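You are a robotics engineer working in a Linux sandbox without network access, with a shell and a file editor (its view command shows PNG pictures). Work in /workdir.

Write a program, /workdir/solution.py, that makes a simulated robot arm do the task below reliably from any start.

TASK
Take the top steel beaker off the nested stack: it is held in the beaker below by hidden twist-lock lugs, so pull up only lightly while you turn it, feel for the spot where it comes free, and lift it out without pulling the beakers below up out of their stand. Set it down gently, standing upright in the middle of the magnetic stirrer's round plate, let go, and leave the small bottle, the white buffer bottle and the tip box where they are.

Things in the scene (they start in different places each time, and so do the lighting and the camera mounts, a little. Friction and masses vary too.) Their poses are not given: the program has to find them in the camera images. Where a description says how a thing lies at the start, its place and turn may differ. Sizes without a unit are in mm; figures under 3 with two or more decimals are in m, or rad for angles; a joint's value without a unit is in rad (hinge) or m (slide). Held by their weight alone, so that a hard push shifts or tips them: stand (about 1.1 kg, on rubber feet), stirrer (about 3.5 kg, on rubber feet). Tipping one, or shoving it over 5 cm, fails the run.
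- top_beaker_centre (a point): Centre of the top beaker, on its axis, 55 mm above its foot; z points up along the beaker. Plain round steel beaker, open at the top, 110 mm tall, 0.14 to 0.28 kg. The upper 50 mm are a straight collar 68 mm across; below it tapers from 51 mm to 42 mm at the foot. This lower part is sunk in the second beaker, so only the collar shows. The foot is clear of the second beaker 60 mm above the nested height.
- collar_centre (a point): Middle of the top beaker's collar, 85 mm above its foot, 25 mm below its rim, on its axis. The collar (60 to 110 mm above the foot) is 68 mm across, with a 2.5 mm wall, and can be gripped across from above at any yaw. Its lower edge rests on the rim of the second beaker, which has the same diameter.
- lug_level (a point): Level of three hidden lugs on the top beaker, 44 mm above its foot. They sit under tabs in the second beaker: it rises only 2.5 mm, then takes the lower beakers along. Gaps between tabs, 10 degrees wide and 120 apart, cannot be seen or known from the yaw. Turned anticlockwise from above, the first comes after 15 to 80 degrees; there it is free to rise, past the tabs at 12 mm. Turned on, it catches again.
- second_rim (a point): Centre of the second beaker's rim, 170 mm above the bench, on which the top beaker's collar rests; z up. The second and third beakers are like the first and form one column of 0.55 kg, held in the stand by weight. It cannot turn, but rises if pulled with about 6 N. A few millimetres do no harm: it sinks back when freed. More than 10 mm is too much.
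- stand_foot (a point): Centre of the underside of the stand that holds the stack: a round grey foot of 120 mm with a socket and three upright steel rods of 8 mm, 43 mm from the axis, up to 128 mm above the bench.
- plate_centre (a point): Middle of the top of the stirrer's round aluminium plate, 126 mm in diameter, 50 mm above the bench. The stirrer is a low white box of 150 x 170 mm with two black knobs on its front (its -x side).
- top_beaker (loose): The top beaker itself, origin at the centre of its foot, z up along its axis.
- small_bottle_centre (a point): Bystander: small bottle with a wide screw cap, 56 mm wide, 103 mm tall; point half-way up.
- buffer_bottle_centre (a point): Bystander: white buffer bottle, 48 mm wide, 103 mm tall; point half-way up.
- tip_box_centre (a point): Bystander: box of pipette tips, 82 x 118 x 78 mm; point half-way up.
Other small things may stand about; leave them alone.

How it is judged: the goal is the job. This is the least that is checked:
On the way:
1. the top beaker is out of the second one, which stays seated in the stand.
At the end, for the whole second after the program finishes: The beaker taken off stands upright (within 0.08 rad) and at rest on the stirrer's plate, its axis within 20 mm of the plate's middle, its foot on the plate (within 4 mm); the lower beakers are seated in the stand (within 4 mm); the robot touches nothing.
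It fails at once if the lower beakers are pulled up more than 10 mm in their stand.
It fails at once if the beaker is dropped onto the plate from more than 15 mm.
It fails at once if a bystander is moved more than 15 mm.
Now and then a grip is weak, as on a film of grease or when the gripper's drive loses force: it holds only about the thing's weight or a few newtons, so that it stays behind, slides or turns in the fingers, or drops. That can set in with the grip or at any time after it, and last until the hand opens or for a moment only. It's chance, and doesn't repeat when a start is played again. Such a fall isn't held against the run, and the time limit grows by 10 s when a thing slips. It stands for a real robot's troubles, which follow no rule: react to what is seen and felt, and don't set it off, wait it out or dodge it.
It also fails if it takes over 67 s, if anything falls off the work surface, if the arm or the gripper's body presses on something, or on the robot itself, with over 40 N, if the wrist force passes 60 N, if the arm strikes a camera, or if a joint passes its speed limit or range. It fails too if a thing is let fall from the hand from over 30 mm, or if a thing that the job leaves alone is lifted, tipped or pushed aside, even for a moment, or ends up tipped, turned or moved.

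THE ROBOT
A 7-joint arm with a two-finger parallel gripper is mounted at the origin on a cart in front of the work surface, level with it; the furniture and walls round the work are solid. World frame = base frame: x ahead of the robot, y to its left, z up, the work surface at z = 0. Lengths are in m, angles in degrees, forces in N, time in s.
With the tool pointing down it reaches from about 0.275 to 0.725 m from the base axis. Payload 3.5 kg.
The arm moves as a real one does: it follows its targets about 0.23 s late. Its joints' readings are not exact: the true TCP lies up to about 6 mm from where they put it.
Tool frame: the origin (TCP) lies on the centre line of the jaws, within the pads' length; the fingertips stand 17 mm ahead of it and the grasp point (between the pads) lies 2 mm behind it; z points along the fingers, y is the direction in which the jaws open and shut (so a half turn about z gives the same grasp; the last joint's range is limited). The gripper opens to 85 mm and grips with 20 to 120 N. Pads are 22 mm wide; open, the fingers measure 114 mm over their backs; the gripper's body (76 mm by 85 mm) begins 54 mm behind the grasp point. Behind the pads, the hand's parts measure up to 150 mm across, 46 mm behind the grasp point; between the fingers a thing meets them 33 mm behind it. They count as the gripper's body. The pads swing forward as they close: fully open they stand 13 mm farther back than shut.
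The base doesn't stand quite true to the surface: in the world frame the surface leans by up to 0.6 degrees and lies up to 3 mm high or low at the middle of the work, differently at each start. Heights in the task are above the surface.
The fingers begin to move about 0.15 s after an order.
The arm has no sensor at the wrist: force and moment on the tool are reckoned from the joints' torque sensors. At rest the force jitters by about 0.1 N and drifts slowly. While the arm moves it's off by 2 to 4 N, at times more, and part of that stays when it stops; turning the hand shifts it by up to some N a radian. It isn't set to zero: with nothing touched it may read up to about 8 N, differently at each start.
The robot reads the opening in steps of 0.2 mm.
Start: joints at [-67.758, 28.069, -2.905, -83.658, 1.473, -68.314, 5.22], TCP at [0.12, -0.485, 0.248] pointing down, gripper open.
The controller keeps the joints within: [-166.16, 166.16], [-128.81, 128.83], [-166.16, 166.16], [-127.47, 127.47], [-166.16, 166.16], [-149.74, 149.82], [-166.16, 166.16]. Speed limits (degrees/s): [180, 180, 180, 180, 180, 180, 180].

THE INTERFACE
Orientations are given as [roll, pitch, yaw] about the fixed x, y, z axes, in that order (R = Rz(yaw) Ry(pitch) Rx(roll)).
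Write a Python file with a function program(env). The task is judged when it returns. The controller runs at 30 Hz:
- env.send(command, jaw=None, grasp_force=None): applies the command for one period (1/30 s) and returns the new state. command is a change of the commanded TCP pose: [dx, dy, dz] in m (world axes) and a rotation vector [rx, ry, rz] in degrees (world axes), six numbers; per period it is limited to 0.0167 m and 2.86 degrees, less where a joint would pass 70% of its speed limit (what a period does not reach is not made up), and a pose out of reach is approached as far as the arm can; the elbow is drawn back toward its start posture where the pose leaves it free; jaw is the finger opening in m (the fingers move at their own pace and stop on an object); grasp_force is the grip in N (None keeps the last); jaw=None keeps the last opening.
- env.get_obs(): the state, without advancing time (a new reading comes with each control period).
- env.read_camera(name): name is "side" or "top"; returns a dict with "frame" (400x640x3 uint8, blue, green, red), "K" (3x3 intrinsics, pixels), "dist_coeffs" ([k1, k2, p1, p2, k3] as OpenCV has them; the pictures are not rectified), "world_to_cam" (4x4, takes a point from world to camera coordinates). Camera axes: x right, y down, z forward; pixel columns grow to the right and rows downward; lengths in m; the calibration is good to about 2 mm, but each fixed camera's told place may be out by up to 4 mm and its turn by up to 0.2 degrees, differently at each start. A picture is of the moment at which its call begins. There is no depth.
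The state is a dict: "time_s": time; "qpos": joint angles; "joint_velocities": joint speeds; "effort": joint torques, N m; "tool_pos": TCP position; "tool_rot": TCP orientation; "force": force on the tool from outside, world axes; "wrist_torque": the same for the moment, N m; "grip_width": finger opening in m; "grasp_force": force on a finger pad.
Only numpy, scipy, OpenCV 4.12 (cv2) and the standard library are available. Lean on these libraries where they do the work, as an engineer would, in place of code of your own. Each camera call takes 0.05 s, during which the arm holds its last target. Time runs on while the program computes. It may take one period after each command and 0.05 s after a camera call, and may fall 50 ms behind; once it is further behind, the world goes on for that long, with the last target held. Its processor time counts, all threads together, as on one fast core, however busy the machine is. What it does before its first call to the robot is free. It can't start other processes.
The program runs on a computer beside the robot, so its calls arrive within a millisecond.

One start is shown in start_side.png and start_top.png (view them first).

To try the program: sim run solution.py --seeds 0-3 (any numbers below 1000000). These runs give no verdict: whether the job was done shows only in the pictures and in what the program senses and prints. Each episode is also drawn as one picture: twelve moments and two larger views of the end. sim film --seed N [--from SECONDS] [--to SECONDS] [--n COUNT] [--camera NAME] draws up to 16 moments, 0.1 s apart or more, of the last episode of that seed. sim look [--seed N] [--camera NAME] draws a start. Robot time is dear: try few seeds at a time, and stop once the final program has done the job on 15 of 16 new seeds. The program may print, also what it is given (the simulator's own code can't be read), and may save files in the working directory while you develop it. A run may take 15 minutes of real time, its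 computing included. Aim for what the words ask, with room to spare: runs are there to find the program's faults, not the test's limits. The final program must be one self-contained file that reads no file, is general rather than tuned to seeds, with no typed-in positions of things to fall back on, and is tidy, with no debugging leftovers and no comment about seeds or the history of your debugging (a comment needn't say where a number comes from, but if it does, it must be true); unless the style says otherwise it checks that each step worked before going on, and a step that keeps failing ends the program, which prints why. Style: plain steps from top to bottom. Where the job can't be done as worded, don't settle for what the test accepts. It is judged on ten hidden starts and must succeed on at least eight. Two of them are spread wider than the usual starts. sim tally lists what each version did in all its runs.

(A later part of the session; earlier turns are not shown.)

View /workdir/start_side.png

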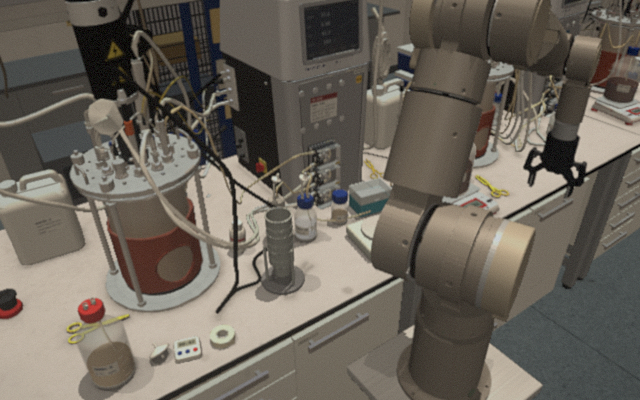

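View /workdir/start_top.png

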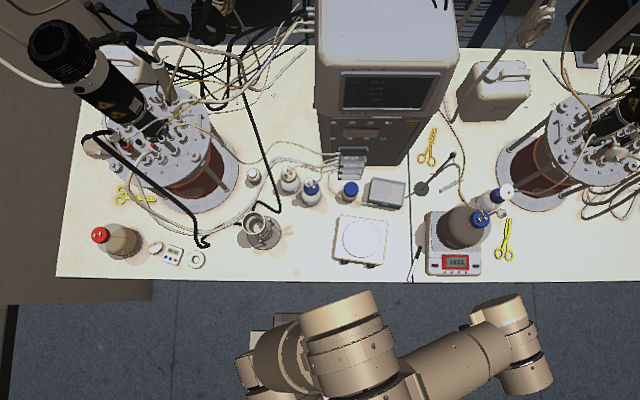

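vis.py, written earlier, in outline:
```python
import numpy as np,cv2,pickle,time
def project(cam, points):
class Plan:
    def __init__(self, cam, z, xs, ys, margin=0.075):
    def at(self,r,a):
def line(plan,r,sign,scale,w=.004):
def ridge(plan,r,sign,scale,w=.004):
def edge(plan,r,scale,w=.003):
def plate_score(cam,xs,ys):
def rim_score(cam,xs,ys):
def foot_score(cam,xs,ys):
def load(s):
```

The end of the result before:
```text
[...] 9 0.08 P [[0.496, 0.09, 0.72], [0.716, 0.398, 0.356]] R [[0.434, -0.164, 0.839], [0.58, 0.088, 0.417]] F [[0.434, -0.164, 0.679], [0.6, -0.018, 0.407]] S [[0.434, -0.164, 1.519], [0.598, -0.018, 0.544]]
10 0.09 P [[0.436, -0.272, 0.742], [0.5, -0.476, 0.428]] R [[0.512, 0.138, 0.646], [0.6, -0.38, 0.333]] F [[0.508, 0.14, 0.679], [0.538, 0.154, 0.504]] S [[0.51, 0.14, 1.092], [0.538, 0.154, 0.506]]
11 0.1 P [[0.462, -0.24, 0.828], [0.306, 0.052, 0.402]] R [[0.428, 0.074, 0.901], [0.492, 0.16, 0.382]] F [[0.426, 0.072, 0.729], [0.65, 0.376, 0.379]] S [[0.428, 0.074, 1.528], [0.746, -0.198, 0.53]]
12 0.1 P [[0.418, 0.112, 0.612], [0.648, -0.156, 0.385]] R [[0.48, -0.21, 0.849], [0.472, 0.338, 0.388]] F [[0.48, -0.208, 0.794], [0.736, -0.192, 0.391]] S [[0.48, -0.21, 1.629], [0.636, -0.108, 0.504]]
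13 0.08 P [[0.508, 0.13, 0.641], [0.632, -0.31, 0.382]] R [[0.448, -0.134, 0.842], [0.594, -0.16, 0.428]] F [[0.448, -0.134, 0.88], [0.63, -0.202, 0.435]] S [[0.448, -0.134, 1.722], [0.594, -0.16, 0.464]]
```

```bash
cd /workdir; sed -n '1,/^def load/p' vis.py | head -n -1 > head.py
cat > arm.py <<'E'
from scipy.spatial.transform import Rotation as Rot
LOG=[]
def down(yaw): return Rot.from_euler('xyz',[180,0,yaw],degrees=True)
class Arm:
    def __init__(s,env):
        s.env=env;s.o=env.get_obs();s.p=s.o['tool_pos'].copy();s.R=Rot.from_euler('xyz',s.o['tool_rot'],degrees=True);s.tag='';s.jaw=.085
    def step(s,d=(0,0,0),r=(0,0,0),jaw=None,f=None):
        s.p=s.p+d;s.R=Rot.from_rotvec(r,degrees=True)*s.R
        if jaw is not None:s.jaw=jaw
        s.o=o=s.env.send([*d,*r],jaw,f)
        LOG.append(dict(o,cmd=s.p.copy(),cyaw=s.R.as_euler('xyz',degrees=True)[2],tag=s.tag,jaw=s.jaw));return o
    def wait(s,t,**k):
        for _ in range(round(t*30)):s.step(**k)
    def move(s,p,yaw,T):
        d=np.array(p)-s.p;r=(down(yaw)*s.R.inv()).as_rotvec(degrees=True)
        u=np.linspace(0,1,round(T*30)+1);u=np.diff(u*u*(3-2*u))
        for k in u:s.step(d*k,r*k)
def look(env):
    cs=[env.read_camera('top') for _ in range(3)];c=cs[0]
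    c['grey']=np.log(np.mean([x['frame'] for x in cs],0).mean(2)+10).astype('f4')
    xs=np.arange(.25,.75,.002);ys=np.arange(-.5,.5,.002)
    S=rim_score(c,xs,ys)+foot_score(c,xs,ys);i,j=np.unravel_index(S.argmax(),S.shape)
    return np.array([xs[i],ys[j]])
E
cat head.py arm.py > e1.py; cat >> e1.py <<'E'
def program(env):
    c=look(env);a=Arm(env);print(c)
    az=np.degrees(np.arctan2(c[1],c[0]))
    try:
        a.tag='go';a.move([*a.p[:2],.33],-76,.8);a.move([*c,.33],az+45,2.5);a.move([*c,.26],az+45,.8);a.wait(.7)
        a.tag='down';a.move([*c,.198],az+45,1.5);a.wait(1)
        for yaw in (az+45,az-45):
            a.tag='turn';a.move(a.p,yaw,1.3);a.wait(1)
            a.tag='probe';f0=np.mean([l['force'] for l in LOG[-8:]],0)
            y=down(yaw).apply([0,1,0]);w=.085
            while w>.06:
                w-=.0003;o=a.step(jaw=w,f=20);f=(o['force']-f0)@y
                if abs(f)>1.2:break
            off=np.sign(f)*-(o['grip_width']-.068)/2;print(w,o['grip_width'],f,off)
            a.tag='open';a.wait(.5,jaw=.085);a.move(a.p+y*off,yaw,.5)
        a.wait(.7);a.tag='grip';a.wait(1.5,jaw=.06,f=40)
        a.tag='lift'
        for k in range(7):
            a.move(a.p+[0,0,.001],yaw,.2);a.wait(.5)
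        a.tag='twist'
        f0=a.o['force'][2]
        for k in range(255):
            o=a.step(r=(0,0,1/3))
            if o['force'][2]-LOG[-10]['force'][2]>3:break
        a.tag='stop';a.wait(1.5)
    finally: pickle.dump(LOG,open('log.pkl','wb'))
E
cat > pl.py <<'E'
import pickle,numpy as np,sys
import matplotlib;matplotlib.use('Agg');import matplotlib.pyplot as P
L=pickle.load(open(sys.argv[1],'rb'));t0=float(sys.argv[2]);t1=float(sys.argv[3]) if len(sys.argv)>3 else 99
L=[l for l in L if t0<=l['time_s']<=t1]
g=lambda k:np.array([l[k] for l in L]);t=g('time_s')
f,A=P.subplots(6,figsize=(18,14),sharex=True)
A[0].plot(t,g('force'));A[1].plot(t,g('wrist_torque'));A[2].plot(t,(g('tool_pos')-g('cmd')).clip(-.005,.005)*1e3);A[3].plot(t,g('tool_pos')[:,2]*1e3,t,g('cmd')[:,2]*1e3)
A[4].plot(t,g('grip_width')*1e3,t,g('jaw')*1e3,t,g('grasp_force'));A[5].plot(t,g('tool_rot')[:,2],t,g('cyaw'))
T=g('tag')
for i in range(1,len(T)):
    if T[i]!=T[i-1]:
        A[0].text(t[i],A[0].get_ylim()[1],T[i],rotation=45)
        for a in A:a.axvline(t[i],c='k',lw=.5)
for a in A:a.grid()
P.tight_layout();P.savefig('m.png',dpi=90)
E
sim run e1.py --seeds 0; python3 pl.py log.pkl 4.5
```

```text
seed 0: ran (31.55 s)
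  peaks (forces smoothed over 0.04 s; joint_speed as a share of its limit): {'wrist_N': 8.67, 'joint_speed': 0.43}
  printed:
    [ 0.434 -0.024]
    0.061300000000000396 0.067728 -1.2871330387663398 -0.00013600000000000417
    0.05980000000000039 0.067894 -0.8185039696473023 -5.300000000000443e-05
seed 0 drawn, picture: /workdir/pics/film_16_0.png
1 run
Traceback (most recent call last):
  File "/workdir/pl.py", line 2, in <module>
    import matplotlib;matplotlib.use('Agg');import matplotlib.pyplot as P
    ^^^^^^^^^^^^^^^^^
ModuleNotFoundError: No module named 'matplotlib'
```

```bash
cd /workdir; cat > pl.py <<'E'
import pickle,numpy as np,sys,cv2
L=pickle.load(open(sys.argv[1],'rb'));t0=float(sys.argv[2]);t1=float(sys.argv[3]) if len(sys.argv)>3 else 99
L=[l for l in L if t0<=l['time_s']<=t1]
g=lambda k:np.array([l[k] for l in L]);t=g('time_s');T=g('tag')
W,H=1800,230;C=[(0,0,220),(0,150,0),(220,0,0),(0,0,0)]
def panel(name,Y):
    Y=np.array(Y).reshape(len(t),-1);im=np.full((H,W,3),255,'u1');lo,hi=Y.min(),Y.max()+1e-6
    X=lambda v:(60+(v-t[0])/(t[-1]-t[0])*(W-70));V=lambda v:H-18-(v-lo)/(hi-lo)*(H-36)
    st=10**np.floor(np.log10((hi-lo)/4));st*=[k for k in(1,2,5,10) if (hi-lo)/st/k<=9][0]
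    for v in np.arange(np.ceil(lo/st)*st,hi,st):
        cv2.line(im,(60,int(V(v))),(W,int(V(v))),(220,)*3);cv2.putText(im,'%.4g'%round(v,5),(2,int(V(v))+4),0,.45,(0,0,0))
    for v in range(int(t[0])+1,int(t[-1])+1):
        cv2.line(im,(int(X(v)),0),(int(X(v)),H),(230,)*3);cv2.putText(im,str(v),(int(X(v))-5,H-3),0,.4,(0,0,0))
    for i in range(1,len(T)):
        if T[i]!=T[i-1]:
            cv2.line(im,(int(X(t[i])),0),(int(X(t[i])),H),(120,)*3);cv2.putText(im,T[i],(int(X(t[i])),12+10*(i%2)),0,.4,(120,0,120))
    for k in range(Y.shape[1]):cv2.polylines(im,[np.c_[X(t),V(Y[:,k])].astype('i4')],False,C[k],1,cv2.LINE_AA)
    cv2.putText(im,name,(62,35),0,.6,(0,100,200),2);return im
F=g('force');M=g('wrist_torque')
cv2.imwrite('m.png',np.vstack([panel('Fxy',F[:,:2]-F[0,:2]),panel('Fz',F[:,2]),panel('M',M-M[0]),panel('pos-cmd',(g('tool_pos')-g('cmd')).clip(-.004,.004)*1e3),panel('z',np.c_[g('tool_pos')[:,2],g('cmd')[:,2]]*1e3),panel('w,jaw,f',np.c_[g('grip_width')*1e3,g('jaw')*1e3,g('grasp_force')]),panel('yaw',np.c_[g('tool_rot')[:,2],g('cyaw')])]))
E
python3 pl.py log.pkl 5
```

View /workdir/m.png

View /workdir/pics/film_16_0.png

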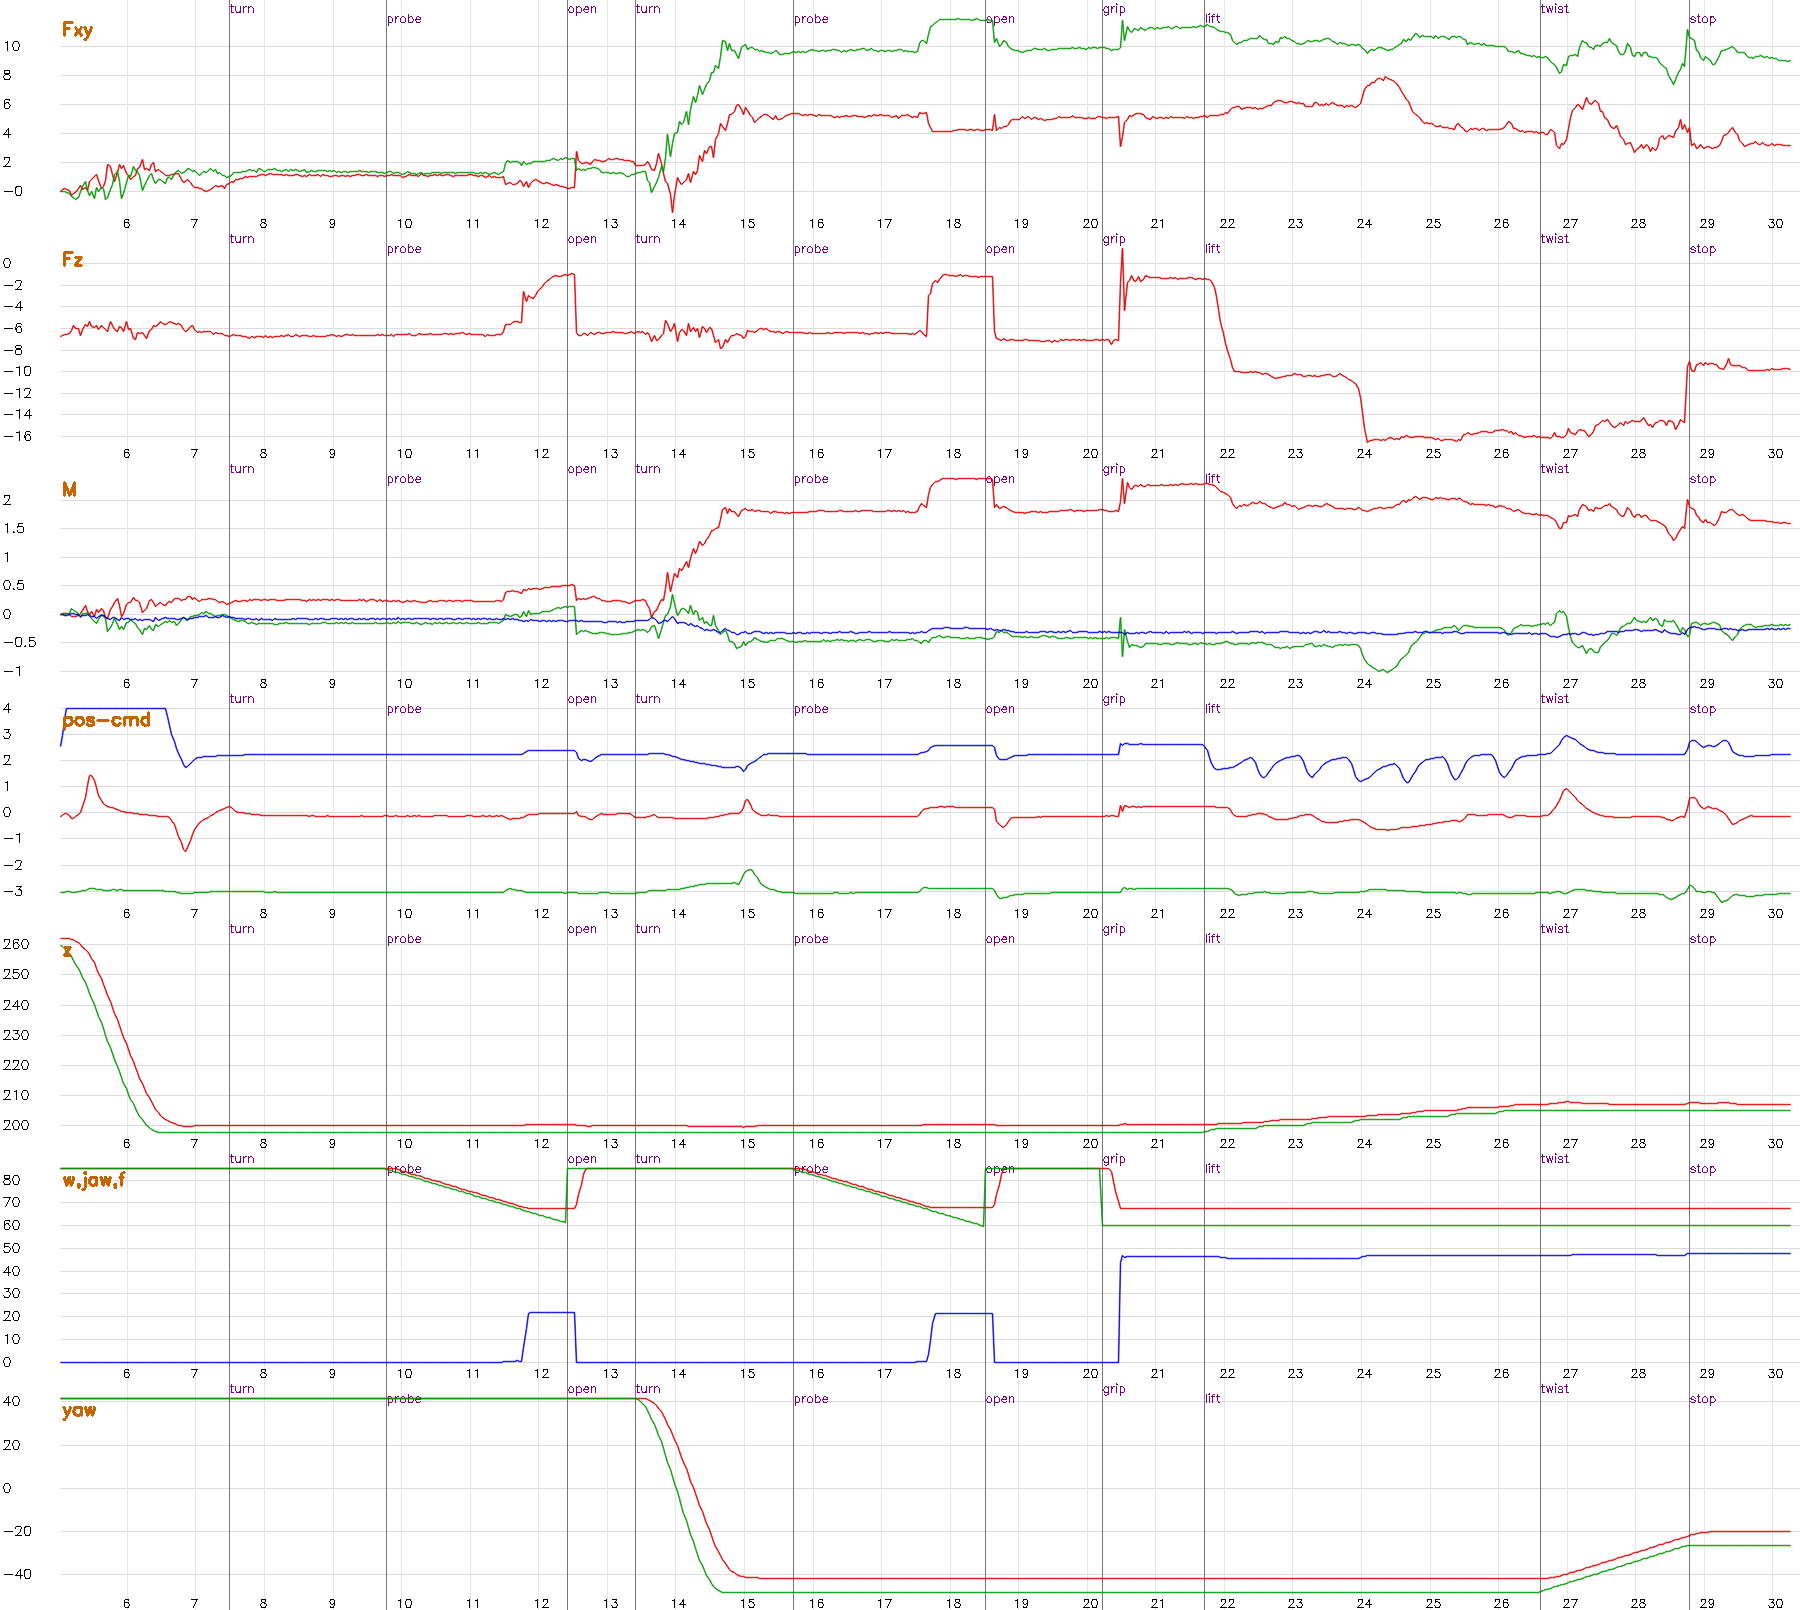

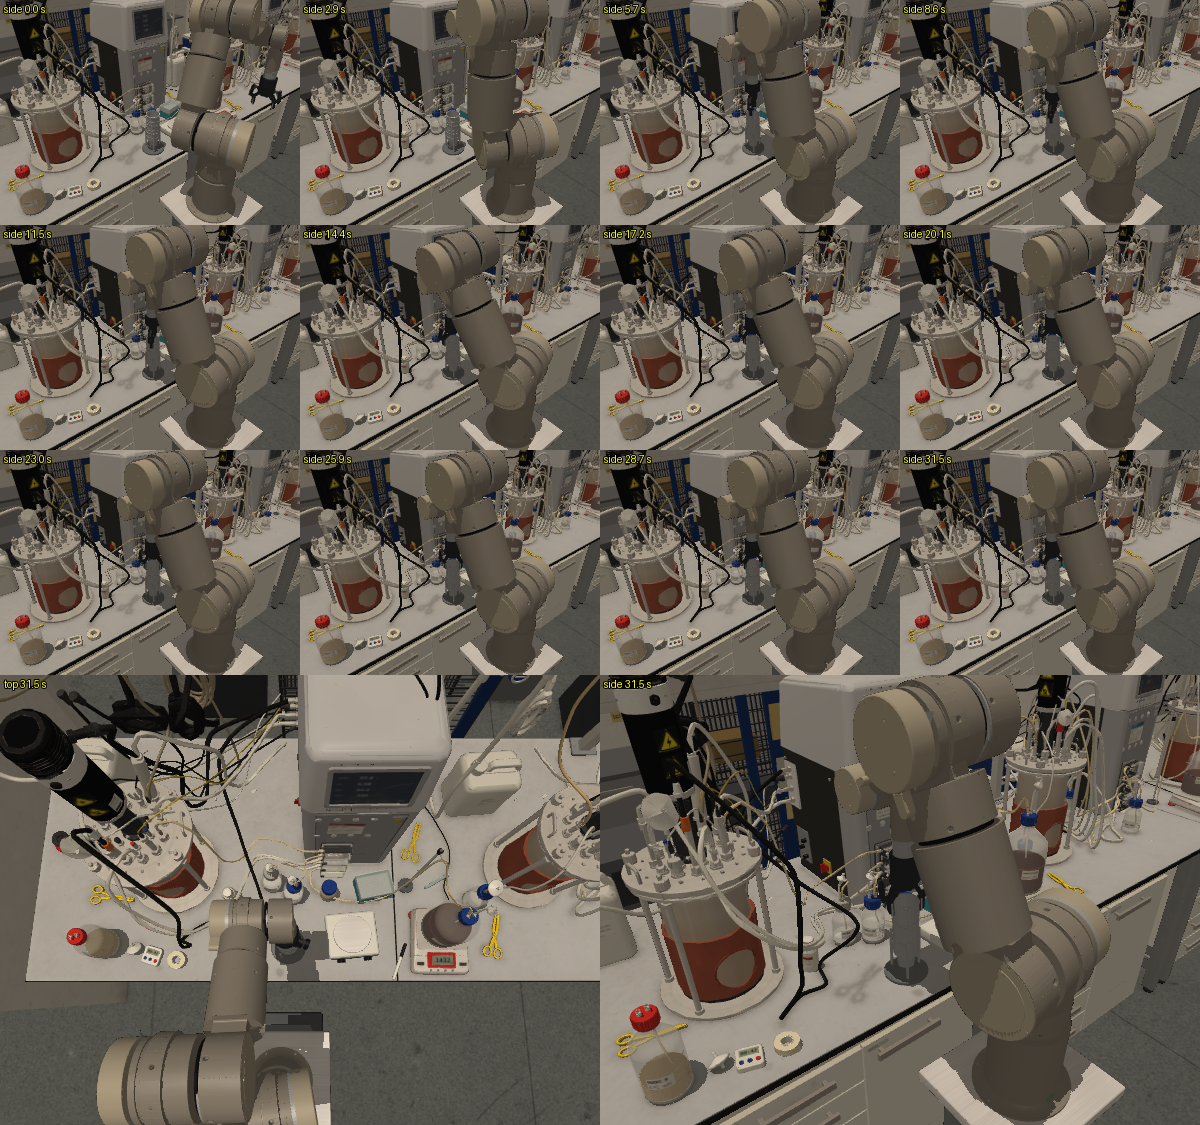

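```bash
cd /workdir; python3 - <<'E'
import pickle,numpy as np
np.set_printoptions(precision=2,suppress=True,linewidth=200)
L=pickle.load(open('log.pkl','rb'))
for l in L:
    t=l['time_s']
    if t<.9 or 11.3<t<11.9 or 17.4<t<17.8 or 28.6<t<28.9: print('%.2f'%t,l['tag'],'%.1f %.1f %.2f'%(l['jaw']*1e3,l['grip_width']*1e3,l['grasp_force']),l['force'],l['tool_pos']*1e3,l['tool_rot'])
E
cat head.py arm.py > e2.py; cat >> e2.py <<'E'
def program(env):
    c=look(env);a=Arm(env);a.wait(.5);a=Arm(env);print(c,a.p)
    az=np.degrees(np.arctan2(c[1],c[0]))
    try:
        a.tag='go';a.move([*a.p[:2],.33],-76,.8);a.move([*c,.33],az+45,2.5);a.move([*c,.24],az+45,.8);a.wait(.3)
        a.tag='down';a.move([*c,.2],az+45,2);a.wait(.5)
        for yaw in (az+45,az-45,az-45):
            a.tag='turn';a.move(a.p,yaw,1.7);a.wait(.6)
            a.tag='probe';f0=np.mean([l['force'] for l in LOG[-8:]],0)
            y=down(yaw).apply([0,1,0]);w=.085
            while w>.06:
                w-=.0003;o=a.step(jaw=w,f=20)
                if o['grasp_force']>.05:break
            a.wait(.2);f=(a.o['force']-f0)@y
            off=np.sign(f)*-(o['grip_width']-.068)/2;print(w,o['grip_width'],f,off)
            a.tag='open';a.wait(.3,jaw=.085);a.move(a.p+y*off,yaw,.5)
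        a.wait(.5);a.tag='grip';a.wait(1,jaw=.05,f=40)
        a.tag='lift'
        for k in range(45):a.step((0,0,.005/45))
        a.tag='twist'
        for k in range(255):
            o=a.step(r=(0,0,.4))
            if o['force'][2]-LOG[-10]['force'][2]>3:break
        print(o['tool_rot'][2],yaw)
        a.tag='stop';a.wait(1)
        a.tag='on';m=a.o['wrist_torque'][2]
        for k in range(120):
            o=a.step(r=(0,0,.1))
            if abs(o['wrist_torque'][2]-m)>.2:break
        print(o['tool_rot'][2]);a.tag='back'
        for k in range(10):a.step(r=(0,0,-.5))
        a.wait(.5);a.tag='up'
        for k in range(30):a.step((0,0,.0004))
        for k in range(60):a.step((0,0,.0011))
        a.wait(.5)
    finally: pickle.dump(LOG,open('log.pkl','wb'))
E
sim run e2.py --seeds 5; python3 pl.py log.pkl 5
```

View /workdir/m.png

```text
0.18 go 85.0 85.3 0.00 [ 2.69  3.57 -5.72] [ 120.38 -482.27  246.06] [-179.94    0.39  -76.02]
0.22 go 85.0 85.3 0.00 [ 2.6   3.48 -5.77] [ 120.37 -482.27  246.06] [-179.94    0.39  -76.02]
0.25 go 85.0 85.3 0.00 [ 2.52  3.34 -5.82] [ 120.34 -482.28  246.07] [-179.94    0.39  -76.03]
0.28 go 85.0 85.3 0.00 [ 2.57  3.2  -5.85] [ 120.34 -482.28  246.08] [-179.94    0.38  -76.03]
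0.32 go 85.0 85.3 0.00 [ 2.45  3.08 -6.06] [ 120.36 -482.24  246.17] [-179.93    0.38  -76.03]
0.35 go 85.0 85.3 0.00 [ 2.34  3.19 -6.43] [ 120.38 -482.15  246.58] [-179.93    0.4   -76.02]
0.38 go 85.0 85.3 0.00 [ 2.5   3.3  -6.84] [ 120.42 -482.2   247.57] [-179.93    0.4   -76.02]
0.42 go 85.0 85.3 0.00 [ 2.6   3.02 -7.15] [ 120.5  -482.38  249.2 ] [-179.92    0.38  -76.02]
0.45 go 85.0 85.3 0.00 [ 2.22  2.97 -7.76] [ 120.6  -482.71  251.44] [-179.92    0.33  -76.04]
0.48 go 85.0 85.3 0.00 [ 2.53  3.58 -8.99] [ 120.57 -483.16  254.23] [-179.94    0.26  -76.04]
0.52 go 85.0 85.3 0.00 [ 2.16  3.35 -8.55] [ 120.34 -483.61  257.49] [-179.97    0.19  -76.06]
0.55 go 85.0 85.3 0.00 [ 1.85  3.33 -8.  ] [ 120.07 -484.01  261.16] [-180.      0.12  -76.09]
0.58 go 85.0 85.3 0.00 [ 1.55  4.21 -8.92] [ 119.97 -484.33  265.13] [179.99   0.06 -76.1 ]
0.62 go 85.0 85.3 0.00 [ 2.56  3.39 -8.21] [ 120.07 -484.56  269.36] [179.99   0.01 -76.09]
0.65 go 85.0 85.3 0.00 [ 2.87  3.71 -6.83] [ 120.23 -484.73  273.81] [180.    -0.04 -76.08]
0.68 go 85.0 85.3 0.00 [ 1.69  4.28 -8.19] [ 120.34 -484.83  278.42] [-180.     -0.08  -76.07]
0.72 go 85.0 85.3 0.00 [ 2.28  4.65 -8.72] [ 120.37 -484.9   283.15] [-180.     -0.12  -76.07]
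0.75 go 85.0 85.3 0.00 [ 2.73  4.72 -8.18] [ 120.37 -484.95  287.97] [180.    -0.15 -76.07]
0.78 go 85.0 85.3 0.00 [ 1.62  5.38 -7.39] [ 120.37 -485.    292.85] [180.    -0.19 -76.07]
0.82 go 85.0 85.3 0.00 [ 2.33  4.81 -6.66] [ 120.37 -485.07  297.72] [179.99  -0.22 -76.07]
0.85 go 85.0 85.3 0.00 [ 3.01  3.97 -6.3 ] [ 120.38 -485.14  302.49] [179.99  -0.27 -76.07]
0.88 go 85.0 85.3 0.00 [ 2.06  3.4  -6.43] [ 120.39 -485.21  307.09] [179.99  -0.31 -76.06]
11.32 probe 70.9 72.2 0.00 [-7.2  -5.61 -6.63] [433.87 -27.03 200.22] [179.94  -0.38  41.78]
11.35 probe 70.6 71.9 0.00 [-7.18 -5.54 -6.61] [433.88 -27.03 200.22] [179.94  -0.38  41.78]
11.38 probe 70.3 71.5 0.00 [-7.24 -5.56 -6.57] [433.88 -27.04 200.22] [179.94  -0.38  41.78]
11.42 probe 70.0 71.4 0.00 [-7.2  -5.64 -6.57] [433.87 -27.03 200.22] [179.94  -0.38  41.78]
11.45 probe 69.7 71.0 0.00 [-7.22 -5.51 -6.55] [433.88 -27.04 200.22] [179.94  -0.38  41.78]
11.48 probe 69.4 70.7 0.17 [-7.2  -5.45 -6.25] [433.87 -27.03 200.22] [179.94  -0.38  41.78]
11.52 probe 69.1 70.4 0.41 [-7.74 -4.88 -5.63] [433.81 -26.98 200.22] [179.95  -0.38  41.77]
11.55 probe 68.8 70.1 0.42 [-7.62 -4.72 -5.6 ] [433.77 -26.92 200.22] [179.96  -0.38  41.78]
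11.58 probe 68.5 69.9 0.44 [-7.57 -4.8  -5.6 ] [433.76 -26.91 200.22] [179.96  -0.38  41.78]
11.62 probe 68.2 69.6 0.43 [-7.74 -4.74 -5.47] [433.77 -26.93 200.22] [179.96  -0.38  41.78]
11.65 probe 67.9 69.2 0.43 [-7.72 -4.73 -5.37] [433.78 -26.94 200.23] [179.95  -0.38  41.78]
11.68 probe 67.6 68.9 0.44 [-7.63 -4.77 -5.37] [433.79 -26.96 200.23] [179.95  -0.38  41.78]
11.72 probe 67.3 68.6 0.44 [-7.46 -4.82 -5.48] [433.8  -26.97 200.23] [179.95  -0.38  41.78]
11.75 probe 67.0 68.4 0.44 [-7.48 -5.   -5.45] [433.8  -26.98 200.23] [179.95  -0.38  41.78]
11.78 probe 66.7 68.1 6.22 [-7.87 -4.76 -2.59] [433.83 -27.01 200.27] [179.95  -0.38  41.77]
11.82 probe 66.4 67.9 14.86 [-7.48 -4.99 -3.51] [433.91 -27.05 200.35] [179.93  -0.39  41.77]
11.85 probe 66.1 67.7 21.46 [-7.91 -4.9  -2.93] [433.93 -27.06 200.39] [179.93  -0.39  41.77]
11.88 probe 65.8 67.7 21.73 [-7.62 -4.87 -3.14] [433.94 -27.05 200.39] [179.93  -0.39  41.77]
17.42 probe 69.4 70.7 0.00 [-3.02  2.82 -6.53] [433.78 -26.96 200.24] [179.94  -0.38 -41.81]
17.45 probe 69.1 70.4 0.00 [-3.06  2.83 -6.42] [433.78 -26.96 200.24] [179.94  -0.38 -41.81]
17.48 probe 68.8 70.1 0.00 [-3.06  2.79 -6.57] [433.78 -26.95 200.24] [179.94  -0.38 -41.81]
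17.52 probe 68.5 69.9 0.09 [-3.09  2.85 -6.33] [433.78 -26.95 200.24] [179.94  -0.38 -41.81]
17.55 probe 68.2 69.6 0.27 [-2.74  3.4  -6.18] [433.86 -26.9  200.26] [179.95  -0.39 -41.81]
17.58 probe 67.9 69.2 0.34 [-2.79  3.62 -6.28] [433.95 -26.82 200.29] [179.96  -0.39 -41.8 ]
17.62 probe 67.6 68.9 0.30 [-2.79  3.61 -6.54] [434.02 -26.76 200.32] [179.97  -0.4  -41.79]
17.65 probe 67.3 68.6 0.28 [-2.76  3.38 -6.77] [434.06 -26.76 200.34] [179.97  -0.4  -41.79]
17.68 probe 67.0 68.4 3.31 [-3.48  3.98 -2.97] [434.07 -26.78 200.37] [179.97  -0.4  -41.78]
17.72 probe 66.7 68.1 9.29 [-3.81  4.54 -2.73] [434.11 -26.78 200.47] [179.98  -0.41 -41.78]
17.75 probe 66.4 67.9 16.90 [-4.07  4.65 -1.85] [434.13 -26.78 200.54] [179.98  -0.41 -41.78]
17.78 probe 66.1 67.9 21.47 [-4.07  4.83 -1.57] [434.13 -26.79 200.58] [179.98  -0.41 -41.78]
28.62 twist 60.0 67.4 47.04 [ -3.81   1.39 -14.87] [433.77 -27.04 207.23] [179.93  -0.38 -23.7 ]
28.65 twist 60.0 67.4 47.03 [ -3.23   1.56 -14.46] [433.82 -26.99 207.24] [179.93  -0.39 -23.36]
28.68 twist 60.0 67.4 47.04 [ -3.91   2.   -14.63] [433.8  -26.96 207.24] [179.93  -0.38 -23.02]
28.72 twist 60.0 67.4 47.04 [ -3.54   1.8  -14.72] [433.78 -26.96 207.23] [179.93  -0.38 -22.69]
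28.75 twist 60.0 67.4 47.62 [-4.09  4.35 -9.48] [434.12 -26.8  207.43] [179.97  -0.42 -22.31]
28.78 stop 60.0 67.4 47.59 [-3.8   3.81 -9.03] [434.5  -26.63 207.68] [179.99  -0.47 -21.96]
28.82 stop 60.0 67.4 47.59 [-5.04  3.74 -9.88] [434.53 -26.64 207.74] [179.99  -0.48 -21.63]
28.85 stop 60.0 67.4 47.59 [-4.88  3.62 -9.96] [434.55 -26.77 207.74] [179.98  -0.48 -21.33]
28.88 stop 60.0 67.4 47.59 [-5.22  2.88 -9.38] [434.45 -26.85 207.71] [179.97  -0.47 -21.08]
seed 5: ran (37.22 s)
  peaks (forces smoothed over 0.04 s; joint_speed as a share of its limit): {'wrist_N': 14.64, 'joint_speed': 0.4}
  printed:
    [ 0.53  -0.348] [ 0.12038103 -0.48226636  0.24606418]
    0.0742000000000002 0.07553 0.7624120044712835 -0.0037649999999999975
    0.07330000000000021 0.074534 -0.056412402569359484 0.003266999999999999
    0.07840000000000012 0.07968 -0.7028631173176512 0.005839999999999998
    -4.134207422129964 -78.28905374509836
    -0.7030526684669242
seed 5 drawn, picture: /workdir/pics/film_17_5.png
1 run
```

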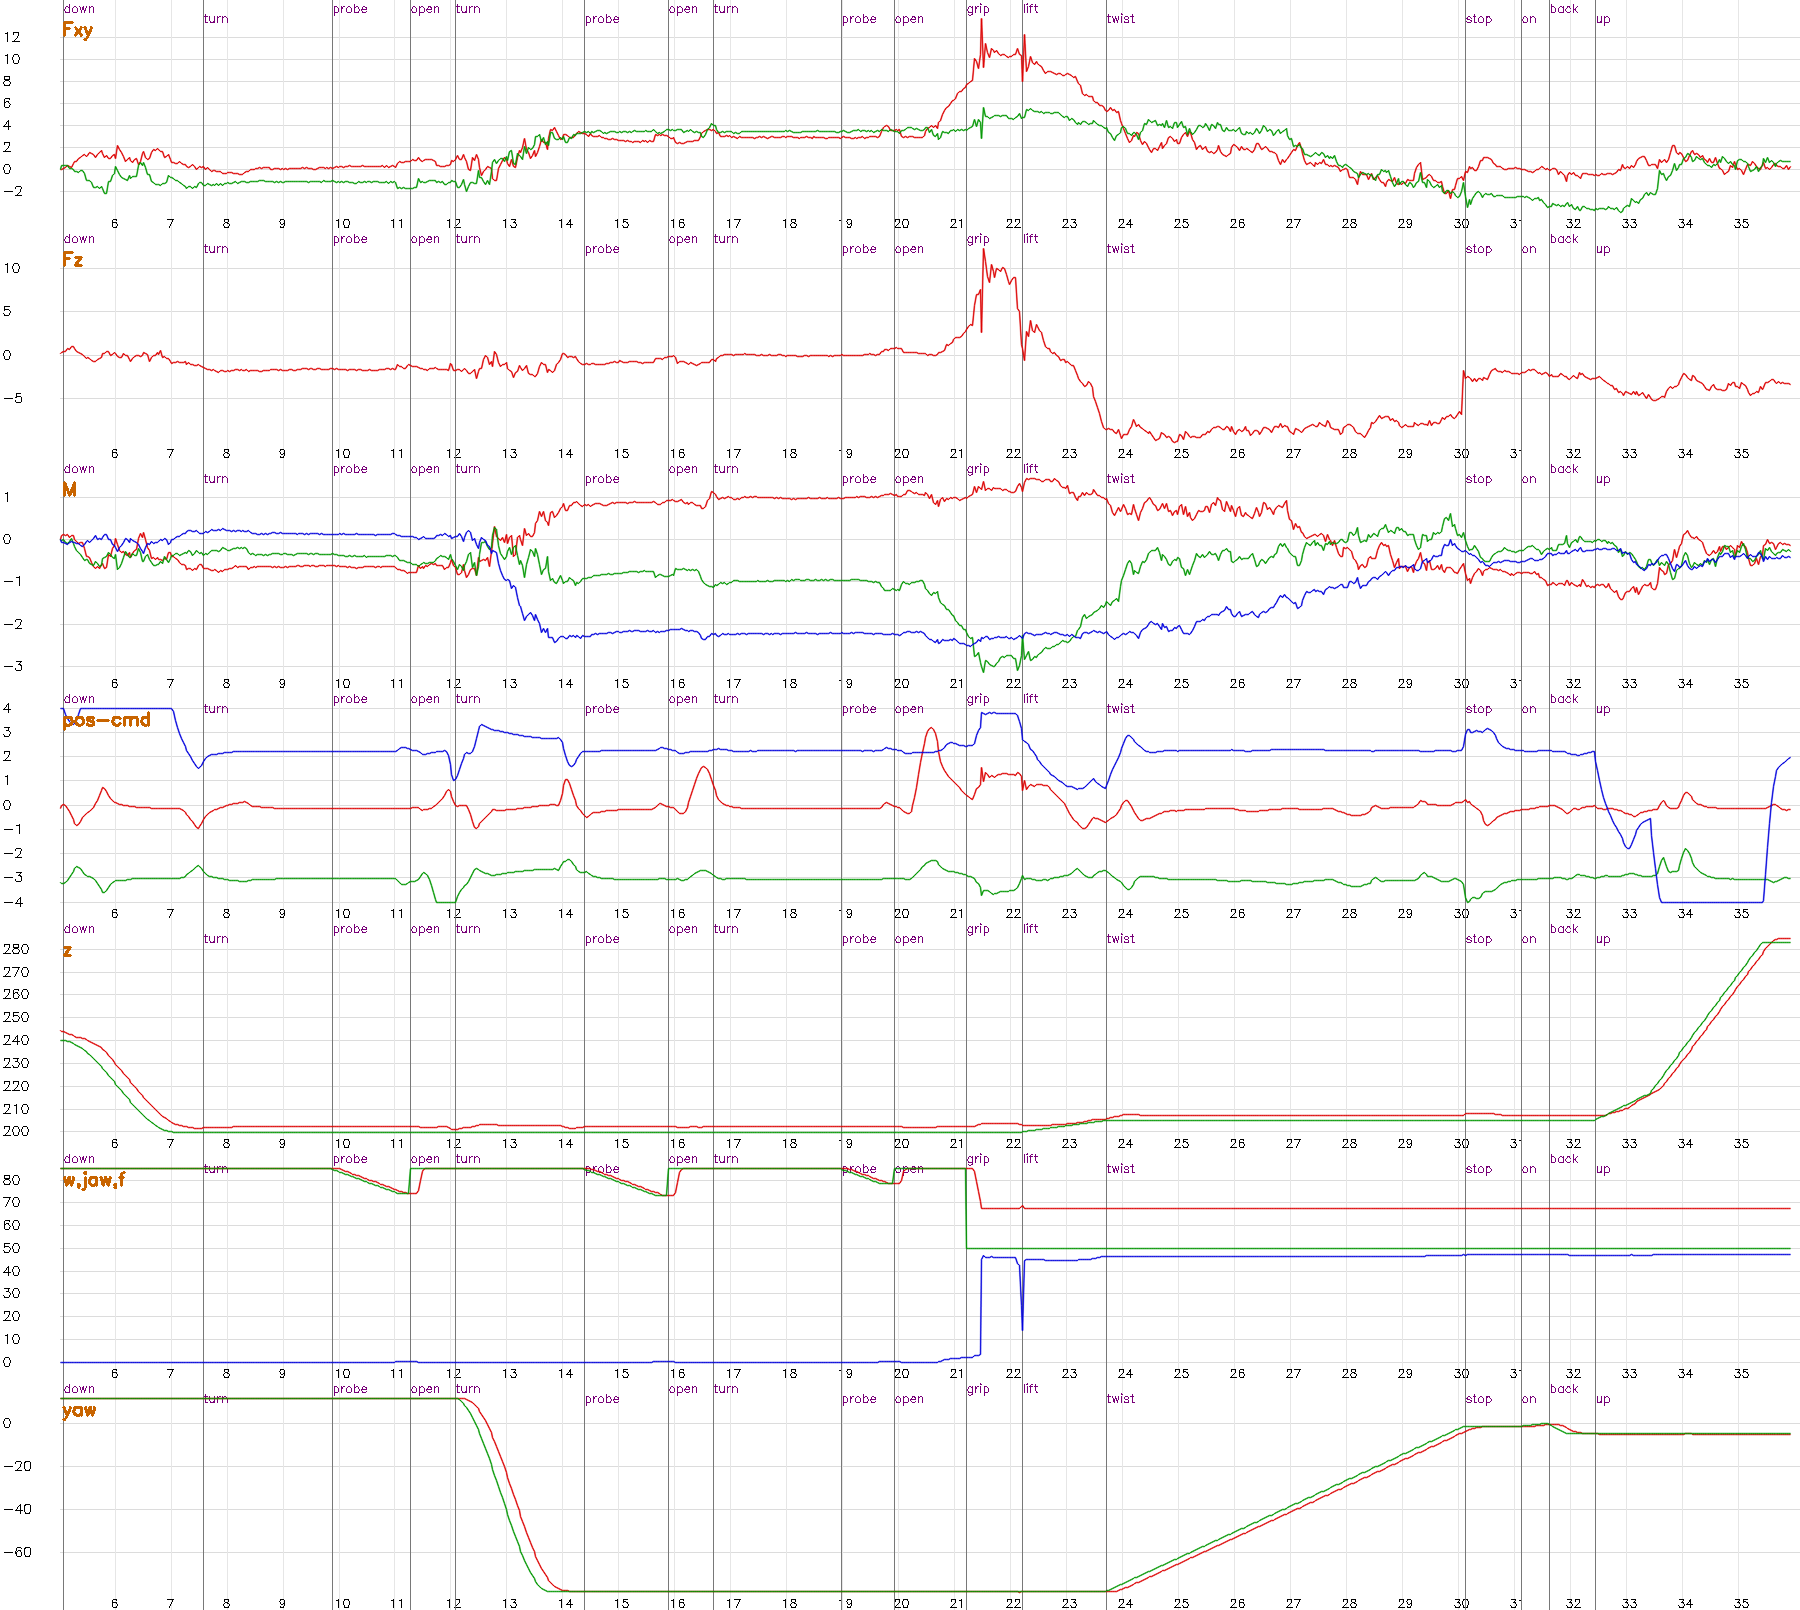

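```bash
cd /workdir; cat > v2.py <<'E'
from vis import *
xs=np.arange(.25,.75,.002);ys=np.arange(-.5,.5,.002)
for s in range(14):
    c=load(s);g=c['col'].mean(2);c['grey']=(g/np.percentile(g,85)).astype('f4')
    p=Plan(c,.05,xs,ys,.11)
    R=ridge(p,.0625,-1,.02)
    plain=0
    for a in ANG[::2]:
        plain=plain+np.exp(-np.abs(p.at(.052,a)-p.at(.02,a+2))/.05)/24
    k=Plan(c,.025,xs,ys,.11);k.image=cv2.erode(k.image,np.ones((3,3)))
    r=np.hypot(.083,.045);h=np.arctan2(.045,.083);K=0
    for a in np.radians(np.arange(0,360,4)):
        K=np.maximum(K,(np.minimum(p.at(0,0),p.at(.05,a))-np.maximum(k.at(r,a-h),k.at(r,a+h))).clip(0,.6)/.6)
    print(s,'R',peaks(R,xs,ys),'R*plain',peaks(R*plain,xs,ys),'all',peaks(R*plain*K,xs,ys))
E
python3 v2.py
```

```text
0 R [[0.47, -0.238, 0.666], [0.688, 0.038, 0.44]] R*plain [[0.47, -0.238, 0.474], [0.254, -0.49, 0.21]] all [[0.47, -0.238, 0.474], [0.376, 0.256, 0.196]]
1 R [[0.464, 0.076, 0.81], [0.652, -0.292, 0.494]] R*plain [[0.464, 0.076, 0.625], [0.382, -0.316, 0.192]] all [[0.464, 0.076, 0.625], [0.382, -0.316, 0.192]]
2 R [[0.46, -0.194, 0.855], [0.688, 0.124, 0.513]] R*plain [[0.46, -0.194, 0.682], [0.254, 0.336, 0.233]] all [[0.46, -0.194, 0.682], [0.376, 0.254, 0.173]]
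3 R [[0.426, 0.074, 0.824], [0.666, 0.338, 0.408]] R*plain [[0.426, 0.074, 0.636], [0.372, -0.31, 0.231]] all [[0.426, 0.074, 0.636], [0.372, -0.31, 0.231]]
4 R [[0.394, -0.156, 0.722], [0.482, 0.406, 0.403]] R*plain [[0.394, -0.156, 0.692], [0.38, -0.32, 0.216]] all [[0.394, -0.156, 0.692], [0.38, -0.32, 0.216]]
5 R [[0.46, 0.074, 0.826], [0.394, -0.464, 0.419]] R*plain [[0.46, 0.074, 0.817], [0.25, -0.422, 0.203]] all [[0.46, 0.074, 0.817], [0.41, -0.308, 0.202]]
6 R [[0.418, -0.134, 0.806], [0.744, 0.06, 0.45]] R*plain [[0.418, -0.134, 0.78], [0.374, -0.276, 0.24]] all [[0.418, -0.134, 0.78], [0.374, -0.276, 0.24]]
7 R [[0.426, 0.028, 0.947], [0.4, -0.464, 0.426]] R*plain [[0.426, 0.028, 0.92], [0.744, 0.06, 0.22]] all [[0.426, 0.028, 0.92], [0.386, -0.318, 0.19]]
8 R [[0.434, -0.26, 0.7], [0.74, 0.058, 0.433]] R*plain [[0.434, -0.26, 0.69], [0.382, -0.11, 0.222]] all [[0.434, -0.26, 0.69], [0.382, -0.11, 0.222]]
9 R [[0.498, 0.09, 0.765], [0.608, 0.346, 0.438]] R*plain [[0.498, 0.09, 0.677], [0.376, -0.02, 0.212]] all [[0.498, 0.09, 0.677], [0.376, -0.02, 0.212]]
10 R [[0.436, -0.272, 0.816], [0.66, -0.29, 0.493]] R*plain [[0.436, -0.272, 0.713], [0.252, 0.34, 0.237]] all [[0.436, -0.272, 0.713], [0.66, -0.29, 0.222]]
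11 R [[0.462, -0.24, 0.926], [0.728, 0.484, 0.43]] R*plain [[0.462, -0.24, 0.638], [0.744, 0.06, 0.208]] all [[0.462, -0.24, 0.638], [0.636, -0.308, 0.178]]
12 R [[0.418, 0.114, 0.725], [0.648, -0.156, 0.45]] R*plain [[0.418, 0.114, 0.72], [0.382, -0.316, 0.272]] all [[0.418, 0.114, 0.72], [0.382, -0.316, 0.272]]
13 R [[0.508, 0.13, 0.709], [0.618, 0.348, 0.439]] R*plain [[0.508, 0.13, 0.571], [0.376, 0.17, 0.217]] all [[0.508, 0.13, 0.571], [0.376, 0.17, 0.214]]
```

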